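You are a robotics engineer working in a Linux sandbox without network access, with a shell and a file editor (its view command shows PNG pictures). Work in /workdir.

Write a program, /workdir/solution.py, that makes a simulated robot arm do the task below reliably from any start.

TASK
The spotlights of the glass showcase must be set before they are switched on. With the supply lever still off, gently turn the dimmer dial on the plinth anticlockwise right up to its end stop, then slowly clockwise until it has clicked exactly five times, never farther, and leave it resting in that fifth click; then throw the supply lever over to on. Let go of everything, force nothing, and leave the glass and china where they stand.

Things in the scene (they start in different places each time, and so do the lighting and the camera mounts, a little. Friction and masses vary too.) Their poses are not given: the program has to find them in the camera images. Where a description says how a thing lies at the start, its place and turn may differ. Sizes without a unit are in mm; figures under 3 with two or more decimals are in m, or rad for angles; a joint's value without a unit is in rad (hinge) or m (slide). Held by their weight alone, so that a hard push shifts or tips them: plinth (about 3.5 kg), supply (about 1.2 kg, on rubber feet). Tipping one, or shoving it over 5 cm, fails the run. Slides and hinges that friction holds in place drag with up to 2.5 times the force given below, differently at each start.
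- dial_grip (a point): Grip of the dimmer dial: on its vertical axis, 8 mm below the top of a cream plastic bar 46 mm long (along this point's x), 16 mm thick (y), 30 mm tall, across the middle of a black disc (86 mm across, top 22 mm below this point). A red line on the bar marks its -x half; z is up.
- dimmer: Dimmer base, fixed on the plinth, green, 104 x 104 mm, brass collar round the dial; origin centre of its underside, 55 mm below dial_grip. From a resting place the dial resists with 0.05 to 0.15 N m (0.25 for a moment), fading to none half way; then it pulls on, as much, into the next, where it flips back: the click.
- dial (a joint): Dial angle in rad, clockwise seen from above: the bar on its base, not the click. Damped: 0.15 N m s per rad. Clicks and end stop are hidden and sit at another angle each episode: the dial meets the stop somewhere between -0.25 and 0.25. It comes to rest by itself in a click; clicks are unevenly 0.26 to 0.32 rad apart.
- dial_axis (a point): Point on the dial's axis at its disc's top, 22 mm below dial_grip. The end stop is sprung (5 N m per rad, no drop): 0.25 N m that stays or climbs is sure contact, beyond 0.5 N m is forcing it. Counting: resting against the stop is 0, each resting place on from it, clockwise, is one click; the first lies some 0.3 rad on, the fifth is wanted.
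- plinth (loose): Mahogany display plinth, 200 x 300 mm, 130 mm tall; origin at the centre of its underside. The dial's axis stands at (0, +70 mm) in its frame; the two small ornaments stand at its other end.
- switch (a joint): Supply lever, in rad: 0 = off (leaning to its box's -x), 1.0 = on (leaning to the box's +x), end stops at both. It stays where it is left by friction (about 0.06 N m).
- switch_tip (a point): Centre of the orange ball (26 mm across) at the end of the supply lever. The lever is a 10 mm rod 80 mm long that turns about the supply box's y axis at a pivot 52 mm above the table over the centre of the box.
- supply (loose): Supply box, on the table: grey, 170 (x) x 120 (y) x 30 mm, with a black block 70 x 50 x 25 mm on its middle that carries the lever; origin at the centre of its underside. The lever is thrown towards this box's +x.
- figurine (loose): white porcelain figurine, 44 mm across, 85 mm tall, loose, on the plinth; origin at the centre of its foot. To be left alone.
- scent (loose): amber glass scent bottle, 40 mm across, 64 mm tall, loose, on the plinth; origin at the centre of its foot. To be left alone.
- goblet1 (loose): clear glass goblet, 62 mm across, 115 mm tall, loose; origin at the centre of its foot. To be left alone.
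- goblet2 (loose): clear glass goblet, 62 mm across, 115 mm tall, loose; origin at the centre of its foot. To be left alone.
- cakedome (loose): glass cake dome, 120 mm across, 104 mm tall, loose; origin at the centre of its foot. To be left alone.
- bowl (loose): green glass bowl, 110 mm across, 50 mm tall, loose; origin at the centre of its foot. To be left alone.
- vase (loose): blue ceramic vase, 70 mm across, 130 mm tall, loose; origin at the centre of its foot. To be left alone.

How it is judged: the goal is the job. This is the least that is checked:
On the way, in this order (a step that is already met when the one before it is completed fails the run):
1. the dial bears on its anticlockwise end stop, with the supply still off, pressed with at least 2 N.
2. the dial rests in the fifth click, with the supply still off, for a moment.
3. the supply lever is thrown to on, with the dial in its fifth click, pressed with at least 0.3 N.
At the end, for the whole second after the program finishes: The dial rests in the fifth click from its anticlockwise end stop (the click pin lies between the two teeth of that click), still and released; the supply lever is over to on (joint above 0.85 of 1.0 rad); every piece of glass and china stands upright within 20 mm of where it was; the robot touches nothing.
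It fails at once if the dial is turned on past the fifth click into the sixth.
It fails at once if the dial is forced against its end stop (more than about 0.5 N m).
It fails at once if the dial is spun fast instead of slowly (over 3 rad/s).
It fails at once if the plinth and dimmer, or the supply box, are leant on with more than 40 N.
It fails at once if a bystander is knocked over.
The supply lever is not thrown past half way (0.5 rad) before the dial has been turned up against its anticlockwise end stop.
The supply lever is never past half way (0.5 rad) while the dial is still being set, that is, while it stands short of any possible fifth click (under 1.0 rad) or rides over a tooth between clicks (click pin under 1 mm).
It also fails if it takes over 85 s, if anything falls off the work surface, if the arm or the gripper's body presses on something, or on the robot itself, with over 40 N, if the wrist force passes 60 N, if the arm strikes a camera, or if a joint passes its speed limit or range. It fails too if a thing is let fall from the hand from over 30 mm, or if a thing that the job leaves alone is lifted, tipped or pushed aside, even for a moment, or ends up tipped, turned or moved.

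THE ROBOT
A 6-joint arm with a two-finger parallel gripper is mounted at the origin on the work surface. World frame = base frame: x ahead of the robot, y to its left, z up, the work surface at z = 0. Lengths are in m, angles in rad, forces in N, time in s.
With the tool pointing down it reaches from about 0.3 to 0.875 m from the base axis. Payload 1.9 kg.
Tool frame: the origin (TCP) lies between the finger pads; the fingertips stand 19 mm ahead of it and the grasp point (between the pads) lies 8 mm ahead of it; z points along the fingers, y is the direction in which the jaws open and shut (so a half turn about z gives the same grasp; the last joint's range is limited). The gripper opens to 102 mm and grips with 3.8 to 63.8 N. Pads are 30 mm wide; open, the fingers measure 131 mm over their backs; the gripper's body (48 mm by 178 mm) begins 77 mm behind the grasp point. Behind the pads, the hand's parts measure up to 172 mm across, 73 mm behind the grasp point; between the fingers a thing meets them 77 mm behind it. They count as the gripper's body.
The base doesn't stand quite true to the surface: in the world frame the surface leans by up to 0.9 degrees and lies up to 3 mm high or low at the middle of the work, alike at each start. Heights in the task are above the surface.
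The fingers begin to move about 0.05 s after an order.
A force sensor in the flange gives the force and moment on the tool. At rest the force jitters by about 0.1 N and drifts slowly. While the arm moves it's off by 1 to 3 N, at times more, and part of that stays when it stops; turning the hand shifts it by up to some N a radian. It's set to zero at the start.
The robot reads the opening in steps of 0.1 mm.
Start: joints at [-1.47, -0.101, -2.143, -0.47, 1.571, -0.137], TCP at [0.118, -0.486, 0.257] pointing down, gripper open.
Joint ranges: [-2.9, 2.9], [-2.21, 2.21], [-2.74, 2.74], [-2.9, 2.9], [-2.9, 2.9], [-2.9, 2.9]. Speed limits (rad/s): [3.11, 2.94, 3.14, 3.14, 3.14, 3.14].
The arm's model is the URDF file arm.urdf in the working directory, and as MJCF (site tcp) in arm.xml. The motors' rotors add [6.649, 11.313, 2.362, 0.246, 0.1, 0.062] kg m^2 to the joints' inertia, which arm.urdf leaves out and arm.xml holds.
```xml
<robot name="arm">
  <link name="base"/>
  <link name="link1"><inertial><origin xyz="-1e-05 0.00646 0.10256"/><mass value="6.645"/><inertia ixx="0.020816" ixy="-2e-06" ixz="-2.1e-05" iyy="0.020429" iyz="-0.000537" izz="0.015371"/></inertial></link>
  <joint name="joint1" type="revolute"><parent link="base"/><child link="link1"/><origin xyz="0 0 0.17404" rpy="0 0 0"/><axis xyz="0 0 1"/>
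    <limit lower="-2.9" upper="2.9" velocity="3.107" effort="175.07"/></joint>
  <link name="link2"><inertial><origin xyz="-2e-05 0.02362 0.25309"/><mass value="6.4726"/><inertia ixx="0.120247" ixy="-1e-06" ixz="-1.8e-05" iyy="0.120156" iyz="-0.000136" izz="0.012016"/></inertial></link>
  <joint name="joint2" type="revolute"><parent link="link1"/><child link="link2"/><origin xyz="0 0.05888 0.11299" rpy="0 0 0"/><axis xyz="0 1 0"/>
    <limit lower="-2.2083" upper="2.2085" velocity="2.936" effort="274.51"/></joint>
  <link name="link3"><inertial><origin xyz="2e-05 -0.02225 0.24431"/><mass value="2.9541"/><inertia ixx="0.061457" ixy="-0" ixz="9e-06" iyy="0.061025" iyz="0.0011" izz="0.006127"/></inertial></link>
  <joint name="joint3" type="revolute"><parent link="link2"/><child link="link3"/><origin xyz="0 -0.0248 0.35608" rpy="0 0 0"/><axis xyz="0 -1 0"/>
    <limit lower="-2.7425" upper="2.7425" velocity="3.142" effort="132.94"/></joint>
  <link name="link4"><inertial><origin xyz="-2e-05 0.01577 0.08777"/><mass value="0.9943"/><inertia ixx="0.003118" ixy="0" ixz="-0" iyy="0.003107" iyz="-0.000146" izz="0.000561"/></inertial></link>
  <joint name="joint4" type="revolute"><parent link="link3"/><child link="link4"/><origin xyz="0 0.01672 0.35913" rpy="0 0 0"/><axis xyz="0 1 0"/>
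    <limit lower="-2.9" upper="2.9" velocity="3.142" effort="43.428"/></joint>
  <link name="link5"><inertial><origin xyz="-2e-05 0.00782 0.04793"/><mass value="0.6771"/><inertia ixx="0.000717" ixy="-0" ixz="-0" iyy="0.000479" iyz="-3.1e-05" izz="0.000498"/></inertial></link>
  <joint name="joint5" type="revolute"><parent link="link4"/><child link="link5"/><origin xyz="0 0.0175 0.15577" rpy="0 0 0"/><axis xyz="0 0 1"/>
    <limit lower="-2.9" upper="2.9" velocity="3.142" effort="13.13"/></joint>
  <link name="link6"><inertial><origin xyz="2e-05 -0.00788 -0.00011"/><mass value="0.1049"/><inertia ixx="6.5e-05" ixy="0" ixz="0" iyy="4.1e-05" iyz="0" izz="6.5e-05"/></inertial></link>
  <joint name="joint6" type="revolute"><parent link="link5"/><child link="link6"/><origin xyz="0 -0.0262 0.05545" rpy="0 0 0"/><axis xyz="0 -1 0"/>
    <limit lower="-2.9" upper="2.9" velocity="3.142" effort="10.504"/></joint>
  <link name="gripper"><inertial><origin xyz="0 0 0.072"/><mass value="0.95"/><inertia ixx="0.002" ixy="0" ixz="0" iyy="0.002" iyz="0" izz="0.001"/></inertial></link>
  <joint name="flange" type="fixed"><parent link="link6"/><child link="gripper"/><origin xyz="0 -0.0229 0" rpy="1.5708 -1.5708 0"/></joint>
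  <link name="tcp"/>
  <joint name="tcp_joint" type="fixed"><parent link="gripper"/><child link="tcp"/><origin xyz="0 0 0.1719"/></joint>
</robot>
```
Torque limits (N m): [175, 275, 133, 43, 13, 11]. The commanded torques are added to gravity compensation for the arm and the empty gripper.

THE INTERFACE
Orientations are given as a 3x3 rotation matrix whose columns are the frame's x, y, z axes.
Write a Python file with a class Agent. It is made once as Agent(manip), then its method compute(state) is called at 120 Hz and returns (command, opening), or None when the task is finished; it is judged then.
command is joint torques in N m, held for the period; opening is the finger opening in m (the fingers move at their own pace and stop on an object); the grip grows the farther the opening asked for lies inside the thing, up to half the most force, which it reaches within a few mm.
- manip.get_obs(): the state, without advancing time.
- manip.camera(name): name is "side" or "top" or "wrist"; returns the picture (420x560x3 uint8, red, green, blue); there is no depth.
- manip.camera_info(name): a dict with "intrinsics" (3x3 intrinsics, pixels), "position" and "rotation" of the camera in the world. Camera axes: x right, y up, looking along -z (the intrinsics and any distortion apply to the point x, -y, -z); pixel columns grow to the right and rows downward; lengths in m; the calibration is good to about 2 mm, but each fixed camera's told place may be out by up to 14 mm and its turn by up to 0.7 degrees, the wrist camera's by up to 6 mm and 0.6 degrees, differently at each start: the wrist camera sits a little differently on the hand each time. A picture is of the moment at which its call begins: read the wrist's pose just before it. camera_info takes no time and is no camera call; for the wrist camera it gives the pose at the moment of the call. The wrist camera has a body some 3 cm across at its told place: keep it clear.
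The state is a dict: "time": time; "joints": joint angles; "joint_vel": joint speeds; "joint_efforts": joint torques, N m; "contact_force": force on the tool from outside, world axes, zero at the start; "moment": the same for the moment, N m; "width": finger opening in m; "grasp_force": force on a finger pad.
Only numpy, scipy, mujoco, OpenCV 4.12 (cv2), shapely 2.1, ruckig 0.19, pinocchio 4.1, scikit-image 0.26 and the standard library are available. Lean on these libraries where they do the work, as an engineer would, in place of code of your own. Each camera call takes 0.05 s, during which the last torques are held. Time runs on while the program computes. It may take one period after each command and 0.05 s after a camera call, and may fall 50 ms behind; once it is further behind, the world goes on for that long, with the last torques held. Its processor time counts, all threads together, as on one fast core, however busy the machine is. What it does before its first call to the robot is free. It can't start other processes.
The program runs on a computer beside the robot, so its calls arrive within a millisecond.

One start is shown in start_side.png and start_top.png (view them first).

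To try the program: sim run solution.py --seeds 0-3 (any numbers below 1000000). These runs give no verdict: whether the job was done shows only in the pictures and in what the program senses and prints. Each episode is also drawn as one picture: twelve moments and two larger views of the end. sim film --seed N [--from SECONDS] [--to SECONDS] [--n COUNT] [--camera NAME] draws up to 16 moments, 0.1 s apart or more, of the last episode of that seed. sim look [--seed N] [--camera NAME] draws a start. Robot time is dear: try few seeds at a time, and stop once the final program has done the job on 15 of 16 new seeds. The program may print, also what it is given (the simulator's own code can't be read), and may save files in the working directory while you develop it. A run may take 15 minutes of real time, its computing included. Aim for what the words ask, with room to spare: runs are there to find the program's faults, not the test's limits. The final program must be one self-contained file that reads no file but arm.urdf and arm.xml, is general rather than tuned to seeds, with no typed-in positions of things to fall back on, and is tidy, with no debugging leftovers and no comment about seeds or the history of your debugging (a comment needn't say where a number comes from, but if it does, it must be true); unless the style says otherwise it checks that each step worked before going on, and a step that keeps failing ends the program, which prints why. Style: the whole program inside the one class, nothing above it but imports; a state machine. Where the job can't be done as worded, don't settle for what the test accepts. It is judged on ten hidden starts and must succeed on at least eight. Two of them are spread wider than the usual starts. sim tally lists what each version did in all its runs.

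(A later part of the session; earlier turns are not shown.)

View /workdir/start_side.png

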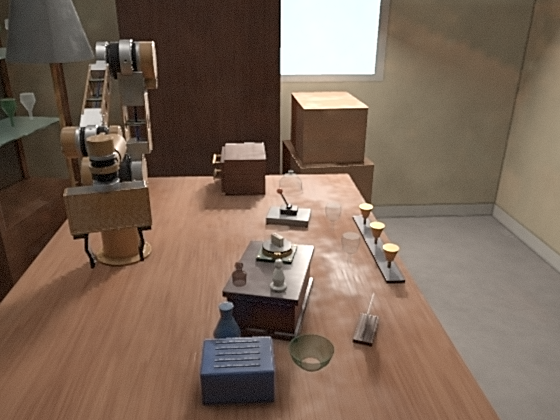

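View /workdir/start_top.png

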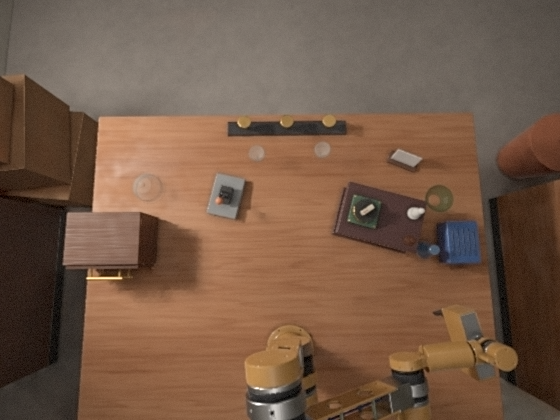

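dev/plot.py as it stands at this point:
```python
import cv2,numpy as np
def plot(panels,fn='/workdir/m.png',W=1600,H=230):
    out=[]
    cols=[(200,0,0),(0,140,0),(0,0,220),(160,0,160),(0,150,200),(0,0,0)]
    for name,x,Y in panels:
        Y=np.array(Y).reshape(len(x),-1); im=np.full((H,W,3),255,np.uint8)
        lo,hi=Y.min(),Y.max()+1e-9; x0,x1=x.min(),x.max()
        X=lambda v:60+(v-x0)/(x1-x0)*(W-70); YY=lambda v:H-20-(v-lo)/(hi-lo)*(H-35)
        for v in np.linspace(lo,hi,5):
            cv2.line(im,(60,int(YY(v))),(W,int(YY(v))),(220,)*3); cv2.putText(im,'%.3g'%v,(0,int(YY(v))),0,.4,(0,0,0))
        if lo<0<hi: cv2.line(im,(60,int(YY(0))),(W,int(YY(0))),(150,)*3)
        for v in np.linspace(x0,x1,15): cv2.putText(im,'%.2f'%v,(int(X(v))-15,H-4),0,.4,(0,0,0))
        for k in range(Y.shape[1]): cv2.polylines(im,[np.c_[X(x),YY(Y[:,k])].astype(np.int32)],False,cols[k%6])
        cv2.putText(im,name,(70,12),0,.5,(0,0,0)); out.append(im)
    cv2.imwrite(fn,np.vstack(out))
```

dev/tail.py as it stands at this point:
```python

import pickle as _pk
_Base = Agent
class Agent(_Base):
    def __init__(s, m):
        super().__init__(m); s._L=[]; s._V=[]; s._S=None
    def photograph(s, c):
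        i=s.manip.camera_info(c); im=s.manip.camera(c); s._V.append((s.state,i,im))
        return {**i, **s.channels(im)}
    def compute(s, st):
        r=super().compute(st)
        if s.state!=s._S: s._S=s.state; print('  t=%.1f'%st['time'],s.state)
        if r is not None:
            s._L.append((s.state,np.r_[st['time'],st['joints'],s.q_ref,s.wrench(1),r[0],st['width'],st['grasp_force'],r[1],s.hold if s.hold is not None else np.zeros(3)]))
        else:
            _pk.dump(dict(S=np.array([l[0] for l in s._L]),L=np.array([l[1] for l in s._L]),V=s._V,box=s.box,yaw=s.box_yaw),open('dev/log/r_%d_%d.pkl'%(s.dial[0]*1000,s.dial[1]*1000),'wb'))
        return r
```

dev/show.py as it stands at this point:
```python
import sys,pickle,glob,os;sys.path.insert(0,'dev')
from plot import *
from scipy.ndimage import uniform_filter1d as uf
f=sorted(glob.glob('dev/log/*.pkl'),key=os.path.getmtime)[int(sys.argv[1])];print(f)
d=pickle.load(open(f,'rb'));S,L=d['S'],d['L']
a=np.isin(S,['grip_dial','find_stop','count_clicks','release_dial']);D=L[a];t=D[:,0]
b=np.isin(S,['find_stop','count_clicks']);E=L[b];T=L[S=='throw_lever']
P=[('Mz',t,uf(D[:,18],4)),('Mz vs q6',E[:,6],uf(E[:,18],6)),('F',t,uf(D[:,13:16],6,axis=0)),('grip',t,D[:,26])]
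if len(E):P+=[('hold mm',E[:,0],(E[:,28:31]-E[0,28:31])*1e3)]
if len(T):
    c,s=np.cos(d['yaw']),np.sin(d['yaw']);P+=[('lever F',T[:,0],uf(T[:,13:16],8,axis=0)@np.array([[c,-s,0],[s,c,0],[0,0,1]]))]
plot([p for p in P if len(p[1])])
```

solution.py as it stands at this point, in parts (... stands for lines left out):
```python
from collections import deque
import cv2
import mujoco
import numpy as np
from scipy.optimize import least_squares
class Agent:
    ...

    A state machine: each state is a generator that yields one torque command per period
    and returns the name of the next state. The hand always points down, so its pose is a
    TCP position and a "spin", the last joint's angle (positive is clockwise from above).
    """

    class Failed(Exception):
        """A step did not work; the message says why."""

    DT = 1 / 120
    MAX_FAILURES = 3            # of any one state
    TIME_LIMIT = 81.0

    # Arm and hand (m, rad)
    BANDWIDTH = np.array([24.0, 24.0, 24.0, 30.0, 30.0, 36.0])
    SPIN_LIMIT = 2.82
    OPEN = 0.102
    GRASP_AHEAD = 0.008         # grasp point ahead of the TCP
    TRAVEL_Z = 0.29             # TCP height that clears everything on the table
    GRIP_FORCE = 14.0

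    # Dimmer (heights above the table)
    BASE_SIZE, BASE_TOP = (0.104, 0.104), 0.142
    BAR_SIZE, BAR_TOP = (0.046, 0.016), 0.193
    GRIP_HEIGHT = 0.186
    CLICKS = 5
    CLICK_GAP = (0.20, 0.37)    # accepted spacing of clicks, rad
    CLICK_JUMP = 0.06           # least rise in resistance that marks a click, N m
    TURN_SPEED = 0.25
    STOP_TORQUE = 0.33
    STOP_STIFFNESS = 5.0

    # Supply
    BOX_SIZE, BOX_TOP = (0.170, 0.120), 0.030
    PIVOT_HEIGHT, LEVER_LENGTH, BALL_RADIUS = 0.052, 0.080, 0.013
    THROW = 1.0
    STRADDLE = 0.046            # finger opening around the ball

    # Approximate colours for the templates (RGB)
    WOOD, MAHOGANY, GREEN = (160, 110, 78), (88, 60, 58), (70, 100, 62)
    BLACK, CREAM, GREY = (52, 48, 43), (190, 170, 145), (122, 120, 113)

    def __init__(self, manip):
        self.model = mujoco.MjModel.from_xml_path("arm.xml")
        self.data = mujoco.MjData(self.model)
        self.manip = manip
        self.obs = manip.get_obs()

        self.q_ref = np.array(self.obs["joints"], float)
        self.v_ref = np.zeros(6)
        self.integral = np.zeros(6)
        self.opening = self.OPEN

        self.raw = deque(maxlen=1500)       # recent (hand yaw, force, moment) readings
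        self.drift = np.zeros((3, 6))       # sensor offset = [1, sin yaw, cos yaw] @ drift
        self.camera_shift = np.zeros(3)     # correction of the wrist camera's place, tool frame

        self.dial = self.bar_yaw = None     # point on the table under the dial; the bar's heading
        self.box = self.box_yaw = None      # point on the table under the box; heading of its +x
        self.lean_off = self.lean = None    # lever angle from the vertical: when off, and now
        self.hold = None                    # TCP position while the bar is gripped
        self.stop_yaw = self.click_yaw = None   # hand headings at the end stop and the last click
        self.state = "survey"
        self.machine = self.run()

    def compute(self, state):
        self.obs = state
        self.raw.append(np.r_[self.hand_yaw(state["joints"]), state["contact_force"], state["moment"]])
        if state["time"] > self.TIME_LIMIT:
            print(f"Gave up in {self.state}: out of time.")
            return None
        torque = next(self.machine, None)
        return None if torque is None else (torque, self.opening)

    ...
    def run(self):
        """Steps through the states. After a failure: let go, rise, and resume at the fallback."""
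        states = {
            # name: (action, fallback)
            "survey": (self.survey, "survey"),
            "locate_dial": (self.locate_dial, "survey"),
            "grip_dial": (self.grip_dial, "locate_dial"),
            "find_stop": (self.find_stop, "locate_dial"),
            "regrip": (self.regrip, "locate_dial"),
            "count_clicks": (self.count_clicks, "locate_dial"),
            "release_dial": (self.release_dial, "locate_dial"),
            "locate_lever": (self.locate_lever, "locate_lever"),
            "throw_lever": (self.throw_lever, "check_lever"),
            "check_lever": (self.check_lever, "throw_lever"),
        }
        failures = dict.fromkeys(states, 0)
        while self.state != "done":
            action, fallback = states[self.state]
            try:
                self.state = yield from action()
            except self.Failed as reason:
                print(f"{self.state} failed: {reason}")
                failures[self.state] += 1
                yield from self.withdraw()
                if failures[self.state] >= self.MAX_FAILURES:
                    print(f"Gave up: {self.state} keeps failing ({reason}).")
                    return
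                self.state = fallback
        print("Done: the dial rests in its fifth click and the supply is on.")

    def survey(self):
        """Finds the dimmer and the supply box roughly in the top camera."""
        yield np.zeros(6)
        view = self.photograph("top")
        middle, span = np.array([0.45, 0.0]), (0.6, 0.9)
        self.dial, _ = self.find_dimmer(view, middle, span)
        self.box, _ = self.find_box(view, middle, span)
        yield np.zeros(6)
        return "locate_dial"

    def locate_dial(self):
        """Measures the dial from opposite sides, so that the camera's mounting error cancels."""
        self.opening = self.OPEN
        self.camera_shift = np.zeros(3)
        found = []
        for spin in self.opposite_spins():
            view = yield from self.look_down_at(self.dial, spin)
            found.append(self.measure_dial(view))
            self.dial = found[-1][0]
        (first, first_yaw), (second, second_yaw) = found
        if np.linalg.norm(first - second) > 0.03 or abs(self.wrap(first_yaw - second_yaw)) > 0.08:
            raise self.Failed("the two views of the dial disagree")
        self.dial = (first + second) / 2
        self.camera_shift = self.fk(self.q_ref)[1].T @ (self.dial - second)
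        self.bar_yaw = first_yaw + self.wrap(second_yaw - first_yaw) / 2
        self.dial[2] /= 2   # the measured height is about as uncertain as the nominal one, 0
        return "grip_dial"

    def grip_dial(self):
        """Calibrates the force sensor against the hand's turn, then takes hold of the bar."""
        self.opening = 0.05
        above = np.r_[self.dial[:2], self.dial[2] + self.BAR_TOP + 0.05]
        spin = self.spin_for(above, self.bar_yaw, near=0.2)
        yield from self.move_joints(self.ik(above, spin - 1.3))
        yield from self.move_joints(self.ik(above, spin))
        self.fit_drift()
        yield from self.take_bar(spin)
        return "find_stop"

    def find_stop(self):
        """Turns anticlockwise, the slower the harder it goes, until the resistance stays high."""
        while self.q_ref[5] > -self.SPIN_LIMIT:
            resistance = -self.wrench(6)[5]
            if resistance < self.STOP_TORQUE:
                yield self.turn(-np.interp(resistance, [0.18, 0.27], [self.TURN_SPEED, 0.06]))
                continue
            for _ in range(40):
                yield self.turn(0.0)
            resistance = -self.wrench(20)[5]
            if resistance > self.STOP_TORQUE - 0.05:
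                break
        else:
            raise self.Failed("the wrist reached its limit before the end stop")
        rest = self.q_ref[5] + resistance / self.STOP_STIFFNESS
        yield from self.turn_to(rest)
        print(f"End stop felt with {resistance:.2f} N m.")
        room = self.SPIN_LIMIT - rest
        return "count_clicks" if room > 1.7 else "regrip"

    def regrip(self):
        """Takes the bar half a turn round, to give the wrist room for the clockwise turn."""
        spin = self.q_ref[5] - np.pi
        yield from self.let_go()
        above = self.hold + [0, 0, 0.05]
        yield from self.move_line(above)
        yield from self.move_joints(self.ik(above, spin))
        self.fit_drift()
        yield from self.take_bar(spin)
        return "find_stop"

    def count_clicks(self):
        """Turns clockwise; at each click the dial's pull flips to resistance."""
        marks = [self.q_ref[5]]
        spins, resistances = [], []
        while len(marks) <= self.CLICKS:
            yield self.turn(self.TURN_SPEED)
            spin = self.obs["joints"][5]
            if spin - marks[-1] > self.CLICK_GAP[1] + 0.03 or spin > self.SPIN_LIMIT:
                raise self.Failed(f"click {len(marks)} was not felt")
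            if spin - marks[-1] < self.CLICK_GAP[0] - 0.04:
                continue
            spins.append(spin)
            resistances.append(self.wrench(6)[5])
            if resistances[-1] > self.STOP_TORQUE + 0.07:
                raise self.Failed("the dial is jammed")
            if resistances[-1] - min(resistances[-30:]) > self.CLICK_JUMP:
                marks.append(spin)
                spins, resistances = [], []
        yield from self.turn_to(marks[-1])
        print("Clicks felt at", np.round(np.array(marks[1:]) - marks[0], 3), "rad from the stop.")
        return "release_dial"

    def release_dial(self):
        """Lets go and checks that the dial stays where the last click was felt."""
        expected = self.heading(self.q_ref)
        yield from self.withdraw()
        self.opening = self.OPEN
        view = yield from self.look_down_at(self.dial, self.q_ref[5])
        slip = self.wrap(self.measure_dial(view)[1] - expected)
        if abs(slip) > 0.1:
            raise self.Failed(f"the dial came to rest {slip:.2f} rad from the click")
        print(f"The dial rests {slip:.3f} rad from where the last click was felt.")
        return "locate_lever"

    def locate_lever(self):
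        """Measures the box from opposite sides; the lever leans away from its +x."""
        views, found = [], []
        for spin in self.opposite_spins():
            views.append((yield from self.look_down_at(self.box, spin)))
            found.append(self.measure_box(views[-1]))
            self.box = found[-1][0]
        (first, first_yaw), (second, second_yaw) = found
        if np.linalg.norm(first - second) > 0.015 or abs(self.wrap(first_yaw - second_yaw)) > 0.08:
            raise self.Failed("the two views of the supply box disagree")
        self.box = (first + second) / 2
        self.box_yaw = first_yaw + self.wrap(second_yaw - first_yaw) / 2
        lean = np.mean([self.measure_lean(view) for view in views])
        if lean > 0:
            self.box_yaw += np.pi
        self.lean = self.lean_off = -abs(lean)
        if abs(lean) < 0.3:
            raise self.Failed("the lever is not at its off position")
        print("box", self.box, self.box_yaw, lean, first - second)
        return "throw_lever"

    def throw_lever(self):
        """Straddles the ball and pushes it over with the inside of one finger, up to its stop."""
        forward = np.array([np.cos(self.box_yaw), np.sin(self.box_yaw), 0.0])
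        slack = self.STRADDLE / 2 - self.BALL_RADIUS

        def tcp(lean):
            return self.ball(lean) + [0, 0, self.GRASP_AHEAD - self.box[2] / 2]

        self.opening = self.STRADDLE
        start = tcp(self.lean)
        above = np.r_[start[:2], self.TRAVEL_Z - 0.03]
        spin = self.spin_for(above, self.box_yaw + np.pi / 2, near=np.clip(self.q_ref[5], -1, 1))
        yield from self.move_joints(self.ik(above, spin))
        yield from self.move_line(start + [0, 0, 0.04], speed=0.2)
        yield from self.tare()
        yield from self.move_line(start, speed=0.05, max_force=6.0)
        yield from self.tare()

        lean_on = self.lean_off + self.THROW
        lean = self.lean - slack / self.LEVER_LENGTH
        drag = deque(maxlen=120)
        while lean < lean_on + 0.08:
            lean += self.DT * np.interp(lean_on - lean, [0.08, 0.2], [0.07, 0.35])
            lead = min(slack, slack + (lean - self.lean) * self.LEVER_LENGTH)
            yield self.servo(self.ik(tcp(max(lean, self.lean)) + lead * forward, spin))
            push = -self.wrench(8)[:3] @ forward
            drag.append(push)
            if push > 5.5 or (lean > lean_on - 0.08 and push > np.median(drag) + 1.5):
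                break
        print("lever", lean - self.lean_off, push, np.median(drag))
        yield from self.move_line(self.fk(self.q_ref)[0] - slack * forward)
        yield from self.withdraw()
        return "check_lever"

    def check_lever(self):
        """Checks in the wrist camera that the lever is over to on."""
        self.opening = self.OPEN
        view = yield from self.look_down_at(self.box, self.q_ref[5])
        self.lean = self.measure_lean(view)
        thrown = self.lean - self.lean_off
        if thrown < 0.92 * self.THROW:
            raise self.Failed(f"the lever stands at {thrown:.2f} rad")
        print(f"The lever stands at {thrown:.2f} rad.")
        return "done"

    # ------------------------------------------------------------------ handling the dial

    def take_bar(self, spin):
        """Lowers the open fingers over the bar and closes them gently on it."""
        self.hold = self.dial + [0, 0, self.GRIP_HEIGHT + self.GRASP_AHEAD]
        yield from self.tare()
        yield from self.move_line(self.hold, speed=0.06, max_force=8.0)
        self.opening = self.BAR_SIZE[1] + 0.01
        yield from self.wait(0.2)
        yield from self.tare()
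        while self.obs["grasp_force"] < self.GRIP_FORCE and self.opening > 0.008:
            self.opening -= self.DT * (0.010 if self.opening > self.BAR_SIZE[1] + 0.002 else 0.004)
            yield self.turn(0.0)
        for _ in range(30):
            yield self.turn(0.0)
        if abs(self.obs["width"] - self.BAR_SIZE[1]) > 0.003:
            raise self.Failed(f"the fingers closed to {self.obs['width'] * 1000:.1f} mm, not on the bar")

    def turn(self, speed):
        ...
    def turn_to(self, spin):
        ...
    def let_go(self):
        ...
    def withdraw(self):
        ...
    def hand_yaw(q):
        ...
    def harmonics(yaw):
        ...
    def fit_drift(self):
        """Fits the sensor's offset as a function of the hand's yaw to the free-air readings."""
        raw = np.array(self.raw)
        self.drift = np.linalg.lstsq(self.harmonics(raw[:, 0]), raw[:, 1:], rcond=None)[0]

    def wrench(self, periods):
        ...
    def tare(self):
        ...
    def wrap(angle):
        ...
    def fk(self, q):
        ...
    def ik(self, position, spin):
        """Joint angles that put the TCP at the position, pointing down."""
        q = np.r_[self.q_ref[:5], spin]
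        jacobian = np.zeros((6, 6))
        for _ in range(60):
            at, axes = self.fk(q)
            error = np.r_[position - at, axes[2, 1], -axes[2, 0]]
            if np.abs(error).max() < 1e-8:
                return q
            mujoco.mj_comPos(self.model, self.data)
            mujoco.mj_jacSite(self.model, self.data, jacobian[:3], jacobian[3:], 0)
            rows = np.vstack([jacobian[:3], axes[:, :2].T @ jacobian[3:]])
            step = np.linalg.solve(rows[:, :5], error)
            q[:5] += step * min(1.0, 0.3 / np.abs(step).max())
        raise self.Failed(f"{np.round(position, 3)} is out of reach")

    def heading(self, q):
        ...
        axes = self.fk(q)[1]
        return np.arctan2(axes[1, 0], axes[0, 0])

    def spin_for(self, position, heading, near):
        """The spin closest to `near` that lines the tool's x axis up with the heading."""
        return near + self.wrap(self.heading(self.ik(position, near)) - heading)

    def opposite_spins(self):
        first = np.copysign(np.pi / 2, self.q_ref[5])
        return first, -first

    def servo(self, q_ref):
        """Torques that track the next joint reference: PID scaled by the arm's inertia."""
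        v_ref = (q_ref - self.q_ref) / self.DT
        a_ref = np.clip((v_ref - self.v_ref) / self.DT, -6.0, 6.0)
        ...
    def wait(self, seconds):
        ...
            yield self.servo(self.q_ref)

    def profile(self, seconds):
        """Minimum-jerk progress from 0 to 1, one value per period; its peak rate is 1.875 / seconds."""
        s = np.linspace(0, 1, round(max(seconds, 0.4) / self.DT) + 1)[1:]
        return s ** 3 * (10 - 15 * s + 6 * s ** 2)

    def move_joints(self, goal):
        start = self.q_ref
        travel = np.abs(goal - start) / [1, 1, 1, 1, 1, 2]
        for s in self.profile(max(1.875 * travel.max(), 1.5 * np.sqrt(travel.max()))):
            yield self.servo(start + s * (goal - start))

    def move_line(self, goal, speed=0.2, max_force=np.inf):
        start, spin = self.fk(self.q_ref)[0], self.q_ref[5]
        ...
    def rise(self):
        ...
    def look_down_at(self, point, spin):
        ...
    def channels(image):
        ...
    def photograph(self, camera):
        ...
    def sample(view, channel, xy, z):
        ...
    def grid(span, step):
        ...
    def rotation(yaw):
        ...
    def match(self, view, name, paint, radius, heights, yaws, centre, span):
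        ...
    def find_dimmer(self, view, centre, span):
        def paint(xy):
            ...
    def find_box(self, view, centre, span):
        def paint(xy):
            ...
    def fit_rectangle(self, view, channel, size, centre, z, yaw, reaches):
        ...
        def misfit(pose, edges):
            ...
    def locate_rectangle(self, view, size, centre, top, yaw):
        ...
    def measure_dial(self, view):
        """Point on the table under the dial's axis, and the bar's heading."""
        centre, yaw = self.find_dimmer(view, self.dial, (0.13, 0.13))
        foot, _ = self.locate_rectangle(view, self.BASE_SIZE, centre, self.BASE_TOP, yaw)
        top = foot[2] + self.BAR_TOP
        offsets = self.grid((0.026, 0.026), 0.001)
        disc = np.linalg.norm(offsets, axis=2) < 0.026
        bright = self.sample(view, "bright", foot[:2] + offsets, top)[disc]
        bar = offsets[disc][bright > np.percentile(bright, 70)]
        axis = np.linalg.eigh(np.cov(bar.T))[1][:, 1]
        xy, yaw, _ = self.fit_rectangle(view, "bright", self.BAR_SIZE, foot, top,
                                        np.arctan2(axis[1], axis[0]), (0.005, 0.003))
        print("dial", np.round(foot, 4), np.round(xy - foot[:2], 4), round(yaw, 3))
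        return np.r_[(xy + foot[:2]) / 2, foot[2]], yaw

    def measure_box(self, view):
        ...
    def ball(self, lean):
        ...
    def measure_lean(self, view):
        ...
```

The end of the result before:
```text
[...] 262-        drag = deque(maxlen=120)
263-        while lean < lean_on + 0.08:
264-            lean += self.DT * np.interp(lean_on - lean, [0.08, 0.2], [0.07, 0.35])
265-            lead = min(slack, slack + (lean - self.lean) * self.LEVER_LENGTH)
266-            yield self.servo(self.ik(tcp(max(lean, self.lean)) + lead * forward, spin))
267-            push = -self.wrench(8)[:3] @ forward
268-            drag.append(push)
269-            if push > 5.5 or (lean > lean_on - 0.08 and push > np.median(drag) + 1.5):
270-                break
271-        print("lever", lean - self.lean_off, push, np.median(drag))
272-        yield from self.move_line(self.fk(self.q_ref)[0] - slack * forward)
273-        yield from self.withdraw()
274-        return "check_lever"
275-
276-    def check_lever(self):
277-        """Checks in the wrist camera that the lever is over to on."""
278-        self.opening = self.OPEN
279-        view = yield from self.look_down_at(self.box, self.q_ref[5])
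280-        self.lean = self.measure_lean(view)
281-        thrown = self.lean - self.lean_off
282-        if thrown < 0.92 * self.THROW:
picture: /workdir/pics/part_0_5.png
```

```bash
cd /workdir; python - <<'E'
s=open('solution.py').read()
def R(a,b):
    global s
    assert s.count(a)==1,(s.count(a),a)
    s=s.replace(a,b)
def between(a,b,new):
    global s
    i=s.index(a);j=s.index(b,i);s=s[:i]+new+s[j:]
R('''        """A step did not work; the message says why."""
''','''        """A step did not work; `resume` overrides the state to go on from."""

        def __init__(self, reason, resume=None):
            super().__init__(reason)
            self.resume = resume
''')
R("self.state = fallback","self.state = reason.resume or fallback")
R('(self.check_lever, "throw_lever")','(self.check_lever, "check_lever")')
R("TCP height that clears everything on the table","TCP height that clears the plinth and its ornaments")
R("GRIP_FORCE = 14.0","GRIP_FORCE = 15.0")
R('''    CLICK_GAP = (0.20, 0.37)    # accepted spacing of clicks, rad
''','''    CLICK_WINDOW = (0.17, 0.39)     # where to feel for a click, rad on from the one before
''')
R('''    CLICK_JUMP = 0.06           # least''','''    CLICK_JUMP = 0.06               # least''')
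R('''        self.raw = deque(maxlen=1500)       # recent (hand yaw, force, moment) readings
''','''        self.parked = np.r_[self.fk(self.q_ref)[0][:2], self.TRAVEL_Z]

        self.raw = deque(maxlen=30)         # latest (hand yaw, force, moment) readings
        self.free_air = []                  # such readings taken with nothing near the hand
''')
R("self.opening = self.OPEN\n\n        self.parked","self.opening = self.OPEN\n        self.parked")
R("        self.stop_yaw = self.click_yaw = None   # hand headings at the end stop and the last click\n","")
R('''roughly in the top camera."""
        yield np.zeros(6)
''','''roughly in the top camera, with the arm aside."""
        yield from self.rise()
        yield from self.move_joints(self.ik(self.parked, self.q_ref[5]))
''')
R('''        yield np.zeros(6)
        return "locate_dial"''','''        return "locate_dial"''')
between('''        else:
            raise self.Failed("the wrist reached''','''    def count_clicks''','''        else:
            return "regrip"
        print(f"End stop felt with {resistance:.2f} N m.")
        rest = self.q_ref[5] + resistance / self.STOP_STIFFNESS
        yield from self.turn_to(rest)
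        return "count_clicks" if self.SPIN_LIMIT - rest > 1.8 else "regrip"

    def regrip(self):
        """Takes the bar again with the wrist half a turn round, where it has more room."""
        spin = self.q_ref[5] - np.copysign(np.pi, self.q_ref[5])
        yield from self.let_go()
        above = self.hold + [0, 0, 0.05]
        yield from self.move_line(above)
        yield from self.move_joints(self.ik(above, spin))
        self.fit_drift()
        yield from self.take_bar()
        return "find_stop"

''')
R("yield from self.take_bar(spin)","yield from self.take_bar()")
R("def take_bar(self, spin)","def take_bar(self)")
between('''        marks = [self.q_ref[5]]''','''        yield from self.turn_to(marks''','''        marks = [self.q_ref[5]]
        while len(marks) <= self.CLICKS:
            # The stop's give makes the place of click 0 less sure than that of the others.
            earliest, latest = marks[-1] + np.array(self.CLICK_WINDOW) + (0, 0.06 * (len(marks) == 1))
            recent = deque(maxlen=30)
            while not recent or recent[-1] - min(recent) < self.CLICK_JUMP:
                yield self.turn(self.TURN_SPEED)
                spin, resistance = self.obs["joints"][5], self.wrench(6)[5]
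                if spin > min(latest, self.SPIN_LIMIT):
                    raise self.Failed(f"click {len(marks)} was not felt")
                if resistance > self.STOP_TORQUE + 0.07:
                    raise self.Failed("the dial is jammed")
                if spin > earliest:
                    recent.append(resistance)
            marks.append(spin)
''')
R("self.look_down_at(self.dial, self.q_ref[5])","self.look_down_at(self.dial, self.opposite_spins()[0])")
between('''        view = yield from self.look_down_at(self.box, self.q_ref[5])''','''        self.lean = self.measure_lean(view)''','''        view = yield from self.look_down_at(self.box, self.opposite_spins()[0])
        self.box, yaw = self.measure_box(view)
        self.box_yaw += self.wrap(yaw - self.box_yaw)
''')
R('''raise self.Failed(f"the lever stands at {thrown:.2f} rad")''','''raise self.Failed(f"the lever stands at {thrown:.2f} rad", resume="throw_lever")''')
R('''            return self.ball(lean) + [0, 0, self.GRASP_AHEAD - self.box[2] / 2]
''','''            # While the ball climbs, the pad rolls up with it so that friction does not hold it down.
            roll = 0.002 + 1.1 * self.BALL_RADIUS * min(lean, 0.0)
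            return self.ball(lean) + [0, 0, self.GRASP_AHEAD + roll - self.box[2] / 2]
''')
between('''        self.opening = self.BAR_SIZE[1] + 0.01
''','''        if abs(self.obs["width"]''','''        self.opening = self.BAR_SIZE[1] + 0.01
        yield from self.wait(0.2)
        yield from self.tare()
        for _ in range(round(2.6 / self.DT)):
            if self.opening > self.BAR_SIZE[1] + 0.001:
                self.opening -= 0.010 * self.DT
            else:
                self.opening -= 1e-4 * (self.GRIP_FORCE - self.obs["grasp_force"]) * self.DT
            yield self.turn(0.0)
''')
R('''        if abs(self.obs["width"] - self.BAR_SIZE[1]) > 0.003:''','''        if abs(self.obs["width"] - self.BAR_SIZE[1]) > 0.002 or self.obs["grasp_force"] < self.GRIP_FORCE / 2:''')
R("raw = np.array(self.raw)\n","raw = np.array(self.free_air)\n")
R('''            yield self.servo(start + s * (goal - start))

''','''            yield self.servo(start + s * (goal - start))
            self.free_air.append(self.raw[-1])

''')
R('''    def move_joints(self, goal):
''','''    def move_joints(self, goal):
        """A move through free air."""
''')
R('''            if np.abs(error).max() < 1e-8:
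                return q
''','''            if np.abs(error).max() < 1e-8:
                if (abs(q) < self.model.jnt_range[:, 1] - 0.02).all():
                    return q
                break
''')
R('''    def opposite_spins(self):
''','''    def opposite_spins(self):
        """Two spins half a turn apart, the nearer first."""
''')
R('''        print("box", self.box, self.box_yaw, lean, first - second)
''','')
R('''        print("lever", lean - self.lean_off, push, np.median(drag))
''','')
R('''        print("dial", np.round(foot, 4), np.round(xy - foot[:2], 4), round(yaw, 3))
''','')
R('''    def throw_lever(self):
        """Straddles the ball and pushes it over with the inside of one finger, up to its stop."""
''','''    def throw_lever(self):
        """Straddles the ball and pushes it over with one pad, creeping until the stop is felt."""
''')
open('solution.py','w').write(s)
t=open('dev/tail.py').read()
t=t.replace("    def compute(","""    def measure_box(s,v):
        r=super().measure_box(v); print('   box',np.round(r[0]*1e3,1),round(r[1],3)); return r
    def measure_dial(s,v):
        r=super().measure_dial(v); print('   dial',np.round(r[0]*1e3,1),round(r[1],3)); return r
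    def compute(""").replace("if s.state!=s._S: s._S=s.state; print('  t=%.1f'%st['time'],s.state)","if s.state=='regrip' and s.state!=s._S: print('  t=%.1f'%st['time'],s.state)\n        s._S=s.state")
open('dev/tail.py','w').write(t)
E
cat > dev/multi.py <<'E'
import sys,pickle,glob,os;sys.path.insert(0,'dev')
from plot import *
from scipy.ndimage import uniform_filter1d as uf
n=int(sys.argv[1]);A=[];B=[]
for f in sorted(glob.glob('dev/log/*.pkl'),key=os.path.getmtime)[-n:]:
    d=pickle.load(open(f,'rb'));S,L=d['S'],d['L']
    E=L[np.isin(S,['find_stop','count_clicks'])];T=L[S=='throw_lever']
    print(f,'grip',E[:,26].min().round(1),E[:,26].max().round(1),'side',np.linalg.norm(uf(E[:,13:16],6,axis=0),axis=1).max().round(1),'hold',(np.ptp(E[:,28:31],axis=0)*1e3).round(1),'Mmin',uf(E[:,18],5).min().round(3),'q6',E[:,6].min().round(2),E[:,6].max().round(2))
    A+=[(f,E[:,6],uf(E[:,18],6))]
    c,s=np.cos(d['yaw']),np.sin(d['yaw']);B+=[('lever F',T[:,0],uf(T[:,13:16],8,axis=0)@np.array([[c,-s,0],[s,c,0],[0,0,1]]))]
plot(A,'a.png',W=950,H=200);plot(B,'b.png',W=850,H=200);cv2.imwrite('m.png',np.hstack([cv2.imread('a.png'),cv2.imread('b.png')]))
E
cat solution.py dev/tail.py > dev/run.py; sim run dev/run.py --seeds 2-4; sim run dev/run.py --seeds 30;python dev/multi.py 4
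```

View /workdir/m.png

```text
seed 2: stopped at 0.01 s: the program stopped with an error, or used up its computing time (0.01 s)
  peaks (forces smoothed over 0.04 s; joint_speed as a share of its limit): {'wrist_N': 0.52, 'joint_speed': 0.07}
  printed:
    Traceback (most recent call last):
      File "/workdir/dev/run.py", line 613, in compute
        r=super().compute(st)
      File "/workdir/dev/run.py", line 87, in compute
        torque = next(self.machine, None)
      File "/workdir/dev/run.py", line 111, in run
        self.state = yield from action()
                     ^^^^^^^^^^^^^^^^^^^
      File "/workdir/dev/run.py", line 124, in survey
        yield from self.rise()
      File "/workdir/dev/run.py", line 450, in rise
        yield from self.move_line(np.r_[here[:2], self.TRAVEL_Z], speed=0.25)
      File "/workdir/dev/run.py", line 444, in move_line
        if np.linalg.norm(self.wrench(4)[:3]) > max_force:
                          ~~~~~~~~~~~^^^
      File "/workdir/dev/run.py", line 358, in wrench
        raw = np.array([self.raw[-k] for k in range(1, periods + 1)])
                        ~~~~~~~~^^^^
    IndexError: deque index out of range
seed 3: stopped at 0.01 s: the program stopped with an error, or used up its computing time (0.01 s)
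  peaks (forces smoothed over 0.04 s; joint_speed as a share of its limit): {'wrist_N': 0.52, 'joint_speed': 0.07}
  printed:
    Traceback (most recent call last):
      File "/workdir/dev/run.py", line 613, in compute
        r=super().compute(st)
      File "/workdir/dev/run.py", line 87, in compute
        torque = next(self.machine, None)
      File "/workdir/dev/run.py", line 111, in run
        self.state = yield from action()
                     ^^^^^^^^^^^^^^^^^^^
      File "/workdir/dev/run.py", line 124, in survey
        yield from self.rise()
      File "/workdir/dev/run.py", line 450, in rise
        yield from self.move_line(np.r_[here[:2], self.TRAVEL_Z], speed=0.25)
      File "/workdir/dev/run.py", line 444, in move_line
        if np.linalg.norm(self.wrench(4)[:3]) > max_force:
                          ~~~~~~~~~~~^^^
      File "/workdir/dev/run.py", line 358, in wrench
        raw = np.array([self.raw[-k] for k in range(1, periods + 1)])
                        ~~~~~~~~^^^^
    IndexError: deque index out of range
seed 4: stopped at 0.01 s: the program stopped with an error, or used up its computing time (0.01 s)
  peaks (forces smoothed over 0.04 s; joint_speed as a share of its limit): {'wrist_N': 0.53, 'joint_speed': 0.07}
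  printed:
    Traceback (most recent call last):
      File "/workdir/dev/run.py", line 613, in compute
        r=super().compute(st)
      File "/workdir/dev/run.py", line 87, in compute
        torque = next(self.machine, None)
      File "/workdir/dev/run.py", line 111, in run
        self.state = yield from action()
                     ^^^^^^^^^^^^^^^^^^^
      File "/workdir/dev/run.py", line 124, in survey
        yield from self.rise()
      File "/workdir/dev/run.py", line 450, in rise
        yield from self.move_line(np.r_[here[:2], self.TRAVEL_Z], speed=0.25)
      File "/workdir/dev/run.py", line 444, in move_line
        if np.linalg.norm(self.wrench(4)[:3]) > max_force:
                          ~~~~~~~~~~~^^^
      File "/workdir/dev/run.py", line 358, in wrench
        raw = np.array([self.raw[-k] for k in range(1, periods + 1)])
                        ~~~~~~~~^^^^
    IndexError: deque index out of range
3 run
seed 30: stopped at 0.01 s: the program stopped with an error, or used up its computing time (0.01 s)
  peaks (forces smoothed over 0.04 s; joint_speed as a share of its limit): {'wrist_N': 0.52, 'joint_speed': 0.07}
  printed:
    Traceback (most recent call last):
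      File "/workdir/dev/run.py", line 613, in compute
        r=super().compute(st)
      File "/workdir/dev/run.py", line 87, in compute
        torque = next(self.machine, None)
      File "/workdir/dev/run.py", line 111, in run
        self.state = yield from action()
                     ^^^^^^^^^^^^^^^^^^^
      File "/workdir/dev/run.py", line 124, in survey
        yield from self.rise()
      File "/workdir/dev/run.py", line 450, in rise
        yield from self.move_line(np.r_[here[:2], self.TRAVEL_Z], speed=0.25)
      File "/workdir/dev/run.py", line 444, in move_line
        if np.linalg.norm(self.wrench(4)[:3]) > max_force:
                          ~~~~~~~~~~~^^^
      File "/workdir/dev/run.py", line 358, in wrench
        raw = np.array([self.raw[-k] for k in range(1, periods + 1)])
                        ~~~~~~~~^^^^
    IndexError: deque index out of range
1 run
dev/log/r_441_-66.pkl grip 22.9 23.1 side 4.7 hold [0.8 1.2 0.2] Mmin -0.338 q6 -0.5 1.06
```

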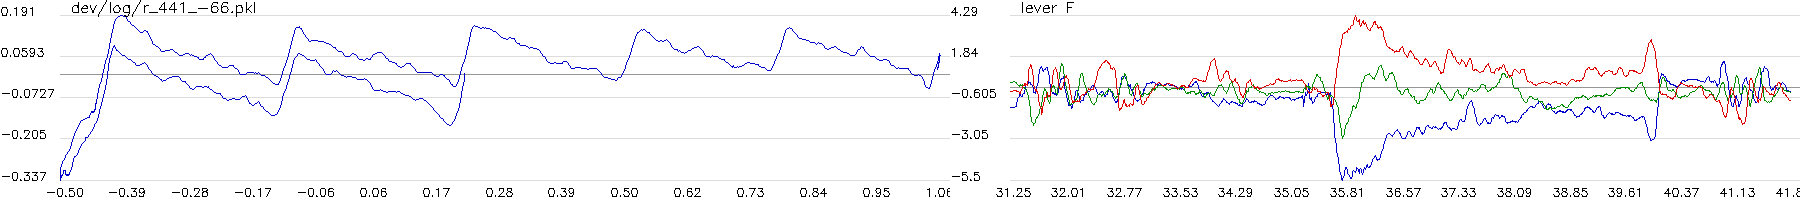

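```bash
cd /workdir; sed -i 's/raw = np.array(\[self.raw\[-k\] for k in range(1, periods + 1)\])/raw = np.array(self.raw)[-periods:]/' solution.py
cat solution.py dev/tail.py > dev/run.py; sim run dev/run.py --seeds 2 | tee o.txt; grep -q Done o.txt && { sim run dev/run.py --seeds 3-4; sim run dev/run.py --seeds 30; }; python dev/multi.py 4
```

View /workdir/m.png

```text
seed 2: ran (48.59 s, 0.2 s of it while the program computed)
  peaks (forces smoothed over 0.04 s; joint_speed as a share of its limit): {'wrist_N': 4.54, 'joint_speed': 0.64}
  printed:
       dial [479.7 131.5  -1.8] 1.456
       dial [475.4 139.2  -2.1] 1.456
    End stop felt with 0.32 N m.
    Clicks felt at [0.333 0.646 0.943 1.21  1.489] rad from the stop.
       dial [478.6 135.9  -1.6] 0.906
    The dial rests -0.005 rad from where the last click was felt.
       box [ 587.6 -220.5   -1.5] 2.811
       box [ 585.3 -219.7   -1.7] 2.81
       box [ 585.3 -219.8   -1.8] 2.811
    The lever stands at 1.01 rad.
    Done: the dial rests in its fifth click and the supply is on.
seed 2 drawn, picture: /workdir/pics/film_10_2.png
1 run
seed 3: ran (45.76 s, 0.23 s of it while the program computed)
  peaks (forces smoothed over 0.04 s; joint_speed as a share of its limit): {'wrist_N': 4.13, 'joint_speed': 0.64}
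  printed:
       dial [ 545.5 -153.3    3.9] 2.386
       dial [ 546.9 -153.9    4.1] 2.388
    End stop felt with 0.32 N m.
    Clicks felt at [0.337 0.65  0.947 1.212 1.495] rad from the stop.
       dial [ 546.3 -153.6    4. ] 1.83
    The dial rests -0.003 rad from where the last click was felt.
       box [578.5  79.6  -2.1] 2.977
       box [576.8  79.   -2.6] 2.977
       box [576.8  79.   -2.6] 2.979
    The lever stands at 1.01 rad.
    Done: the dial rests in its fifth click and the supply is on.
seed 4: ran (45.28 s, 0.08 s of it while the program computed)
  peaks (forces smoothed over 0.04 s; joint_speed as a share of its limit): {'wrist_N': 5.11, 'joint_speed': 0.64}
  printed:
       dial [615.7 152.8  -5.3] 2.37
       dial [618.1 151.6  -4.9] 2.368
    End stop felt with 0.32 N m.
    Clicks felt at [0.339 0.652 0.948 1.216 1.498] rad from the stop.
       dial [616.9 152.2  -5.4] 1.528
    The dial rests 0.010 rad from where the last click was felt.
       box [ 508.4 -288.    -7.2] 2.547
       box [ 507.1 -288.6   -6.8] 2.55
       box [ 507.  -288.5   -7. ] 2.55
    The lever stands at 1.01 rad.
    Done: the dial rests in its fifth click and the supply is on.
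seed 3 drawn, picture: /workdir/pics/film_12_3.png
seed 4 drawn, picture: /workdir/pics/film_12_4.png
2 run
seed 30: ran (47.78 s, 0.12 s of it while the program computed)
  peaks (forces smoothed over 0.04 s; joint_speed as a share of its limit): {'wrist_N': 5.73, 'joint_speed': 0.64}
  printed:
       dial [532.9 361.5  -3.6] 2.44
       dial [533.5 366.4  -3.1] 2.445
    End stop felt with 0.32 N m.
    Clicks felt at [0.335 0.65  0.95  1.216 1.494] rad from the stop.
       dial [533.2 364.   -3.3] 1.896
    The dial rests 0.002 rad from where the last click was felt.
       box [ 480.6 -306.7   -3.7] 2.89
       box [ 480.8 -304.8   -3.2] 2.888
       box [ 480.7 -304.8   -3.4] 2.889
    The lever stands at 1.00 rad.
    Done: the dial rests in its fifth click and the supply is on.
seed 30 drawn, picture: /workdir/pics/film_13_30.png
1 run
dev/log/r_477_135.pkl grip 14.0 15.0 side 5.2 hold [0.5 0.1 0.3] Mmin -0.331 q6 -2.33 -0.77
dev/log/r_546_-153.pkl grip 14.8 15.9 side 4.3 hold [0.2 0.4 0.2] Mmin -0.334 q6 -0.65 0.92
dev/log/r_616_152.pkl grip 14.8 15.9 side 4.8 hold [0.2 0.6 0.4] Mmin -0.334 q6 0.2 1.76
dev/log/r_533_363.pkl grip 14.8 15.7 side 4.7 hold [0.4 0.1 0.3] Mmin -0.332 q6 0.18 1.75
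```

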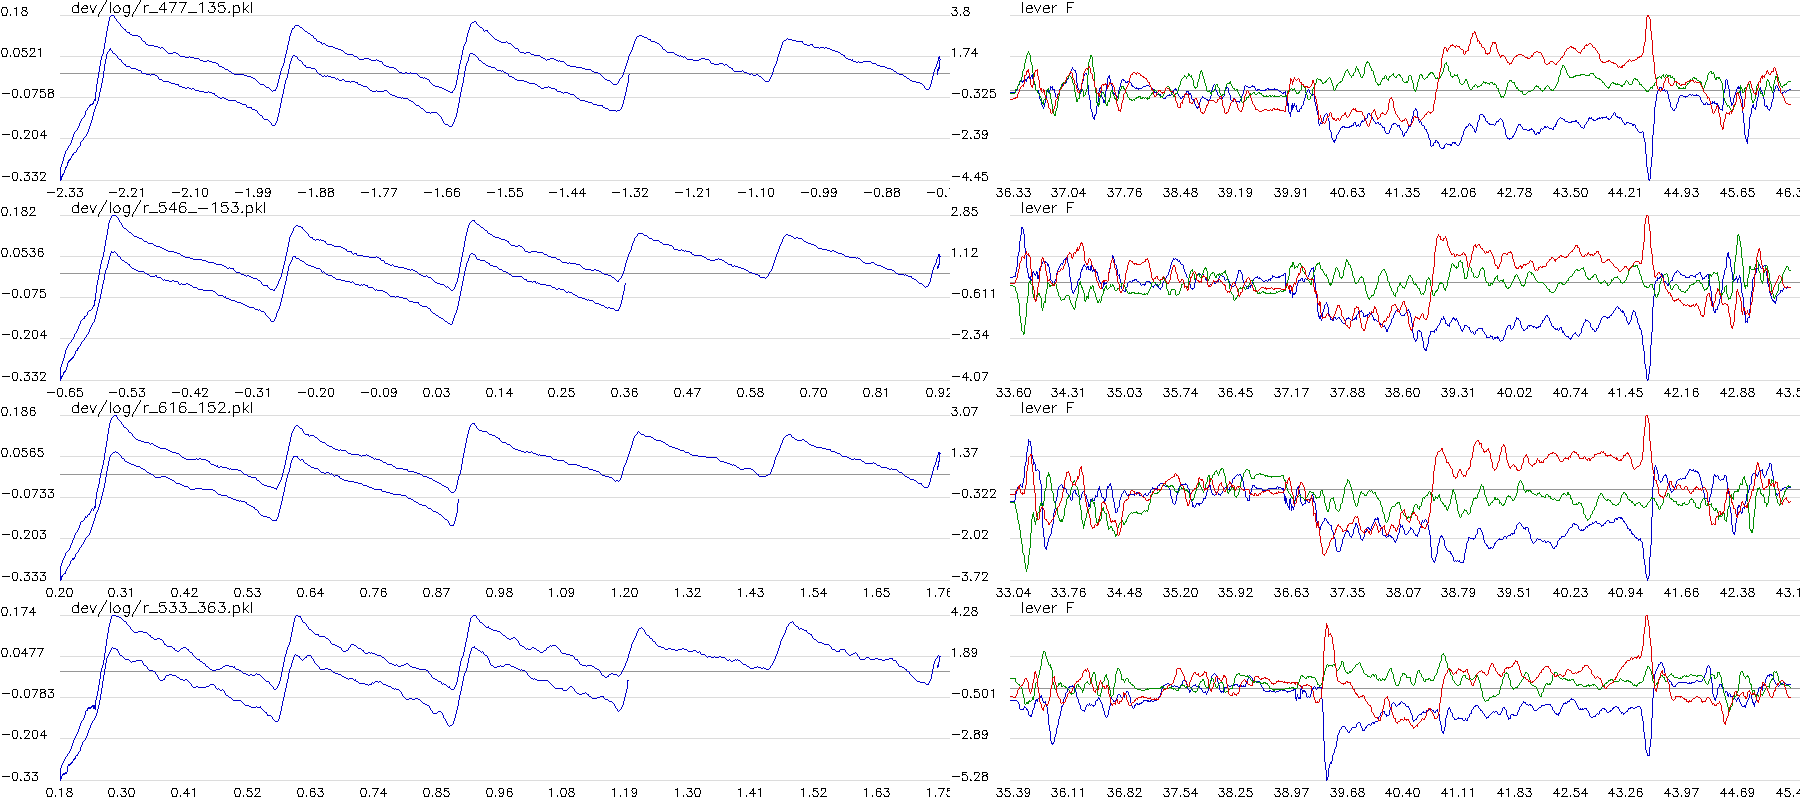

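```bash
cd /workdir; python - <<'E'
s=open('solution.py').read()
def R(a,b):
    global s
    assert s.count(a)==1,(s.count(a),a)
    s=s.replace(a,b)
R("STRADDLE = 0.046","STRADDLE = 0.050")
R('''        start = tcp(self.lean)
''','''        lean = self.lean - 0.04     # the pad is already on its arc when it meets the ball
        start = tcp(lean)
''')
R('''max_force=6.0)
''','''max_force=6.0)
        yield from self.move_line(start + slack * forward, speed=0.04, max_force=6.0)
''')
R('''        lean = self.lean - slack / self.LEVER_LENGTH
''','')
R('''            lead = min(slack, slack + (lean - self.lean) * self.LEVER_LENGTH)
            yield self.servo(self.ik(tcp(max(lean, self.lean)) + lead * forward, spin))
''','''            yield self.servo(self.ik(tcp(lean) + slack * forward, spin))
''')
open('solution.py','w').write(s)
E
cat > dev/f1.py <<'E'
_B2=Agent
class Agent(_B2):
    # forced regrip at the stop, and a first throw that stops short
    def spin_for(s,p,h,near):
        r=super().spin_for(p,h,near)
        if s.state=='grip_dial': s.SPIN_LIMIT=r+0.6
        return r
    def regrip(s):
        s.SPIN_LIMIT=2.82
        return (yield from super().regrip())
    n=0
    def throw_lever(s):
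        s.n+=1; s.THROW=0.7 if s.n==1 else 1.0
        r=yield from super().throw_lever(); s.THROW=1.0
        return r
E
cat > dev/f2.py <<'E'
_B2=Agent
class Agent(_B2):
    # the fifth click is hidden on the first attempt
    n=0
    def count_clicks(s):
        s.n+=1; s.z=s.q_ref[5]
        return (yield from super().count_clicks())
    def turn(s,v):
        s.CLICK_JUMP=9 if s.state=='count_clicks' and s.n==1 and s.q_ref[5]-s.z>1.3 else 0.06
        return super().turn(v)
E
cat solution.py dev/tail.py dev/f1.py > dev/run1.py; cat solution.py dev/tail.py dev/f2.py > dev/run2.py; sim run dev/run1.py --seeds 30; sim run dev/run2.py --seeds 34; python dev/multi.py 2
```

View /workdir/m.png

```text
seed 30: ran (54.09 s, 0.28 s of it while the program computed)
  peaks (forces smoothed over 0.04 s; joint_speed as a share of its limit): {'wrist_N': 4.57, 'joint_speed': 0.64}
  printed:
       dial [532.9 361.5  -3.6] 2.442
       dial [533.5 366.4  -3.2] 2.444
    End stop felt with 0.33 N m.
      t=21.0 regrip
    regrip failed: [0.533 0.364 0.242] is out of reach
       dial [533.5 366.4  -3.1] -2.903
       dial [533.4 361.9  -3.4] -2.903
    End stop felt with 0.33 N m.
      t=36.0 regrip
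    regrip failed: [0.533 0.364 0.242] is out of reach
       dial [533.5 366.4  -3.1] -2.901
       dial [533.4 361.9  -3.5] -2.903
    End stop felt with 0.32 N m.
      t=51.0 regrip
    regrip failed: [0.533 0.364 0.242] is out of reach
    Gave up: regrip keeps failing ([0.533 0.364 0.242] is out of reach).
seed 30 drawn, picture: /workdir/pics/film_14_30.png
1 run
seed 34: ran (75.93 s, 0.06 s of it while the program computed)
  peaks (forces smoothed over 0.04 s; joint_speed as a share of its limit): {'wrist_N': 5.68, 'joint_speed': 0.64}
  printed:
       dial [344.8 347.6  -3.5] 2.746
       dial [343.8 355.4  -3.8] 2.741
    End stop felt with 0.32 N m.
    count_clicks failed: click 5 was not felt
       dial [343.9 355.4  -3.9] 2.193
       dial [345.  347.8  -3.4] 2.192
    End stop felt with 0.32 N m.
    Clicks felt at [0.333 0.648 0.945 1.212 1.493] rad from the stop.
       dial [345.6 352.   -4.1] 2.192
    The dial rests 0.001 rad from where the last click was felt.
       box [ 487.1 -163.1   -3.2] 0.016
       box [ 487.6 -162.7   -2.9] 0.016
       box [ 487.6 -162.7   -3.2] 0.018
    The lever stands at 0.99 rad.
    Done: the dial rests in its fifth click and the supply is on.
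seed 34 drawn, picture: /workdir/pics/film_15_34.png
1 run
dev/log/r_533_364.pkl grip 14.8 16.9 side 3.8 hold [0.1 0.  0.2] Mmin -0.337 q6 0.17 1.19
AttributeError: 'NoneType' object has no attribute 'cos'

The above exception was the direct cause of the following exception:

Traceback (most recent call last):
  File "/workdir/dev/multi.py", line 10, in <module>
    c,s=np.cos(d['yaw']),np.sin(d['yaw']);B+=[('lever F',T[:,0],uf(T[:,13:16],8,axis=0)@np.array([[c,-s,0],[s,c,0],[0,0,1]]))]
        ~~~~~~^^^^^^^^^^
TypeError: loop of ufunc does not support argument 0 of type NoneType which has no callable cos method
```

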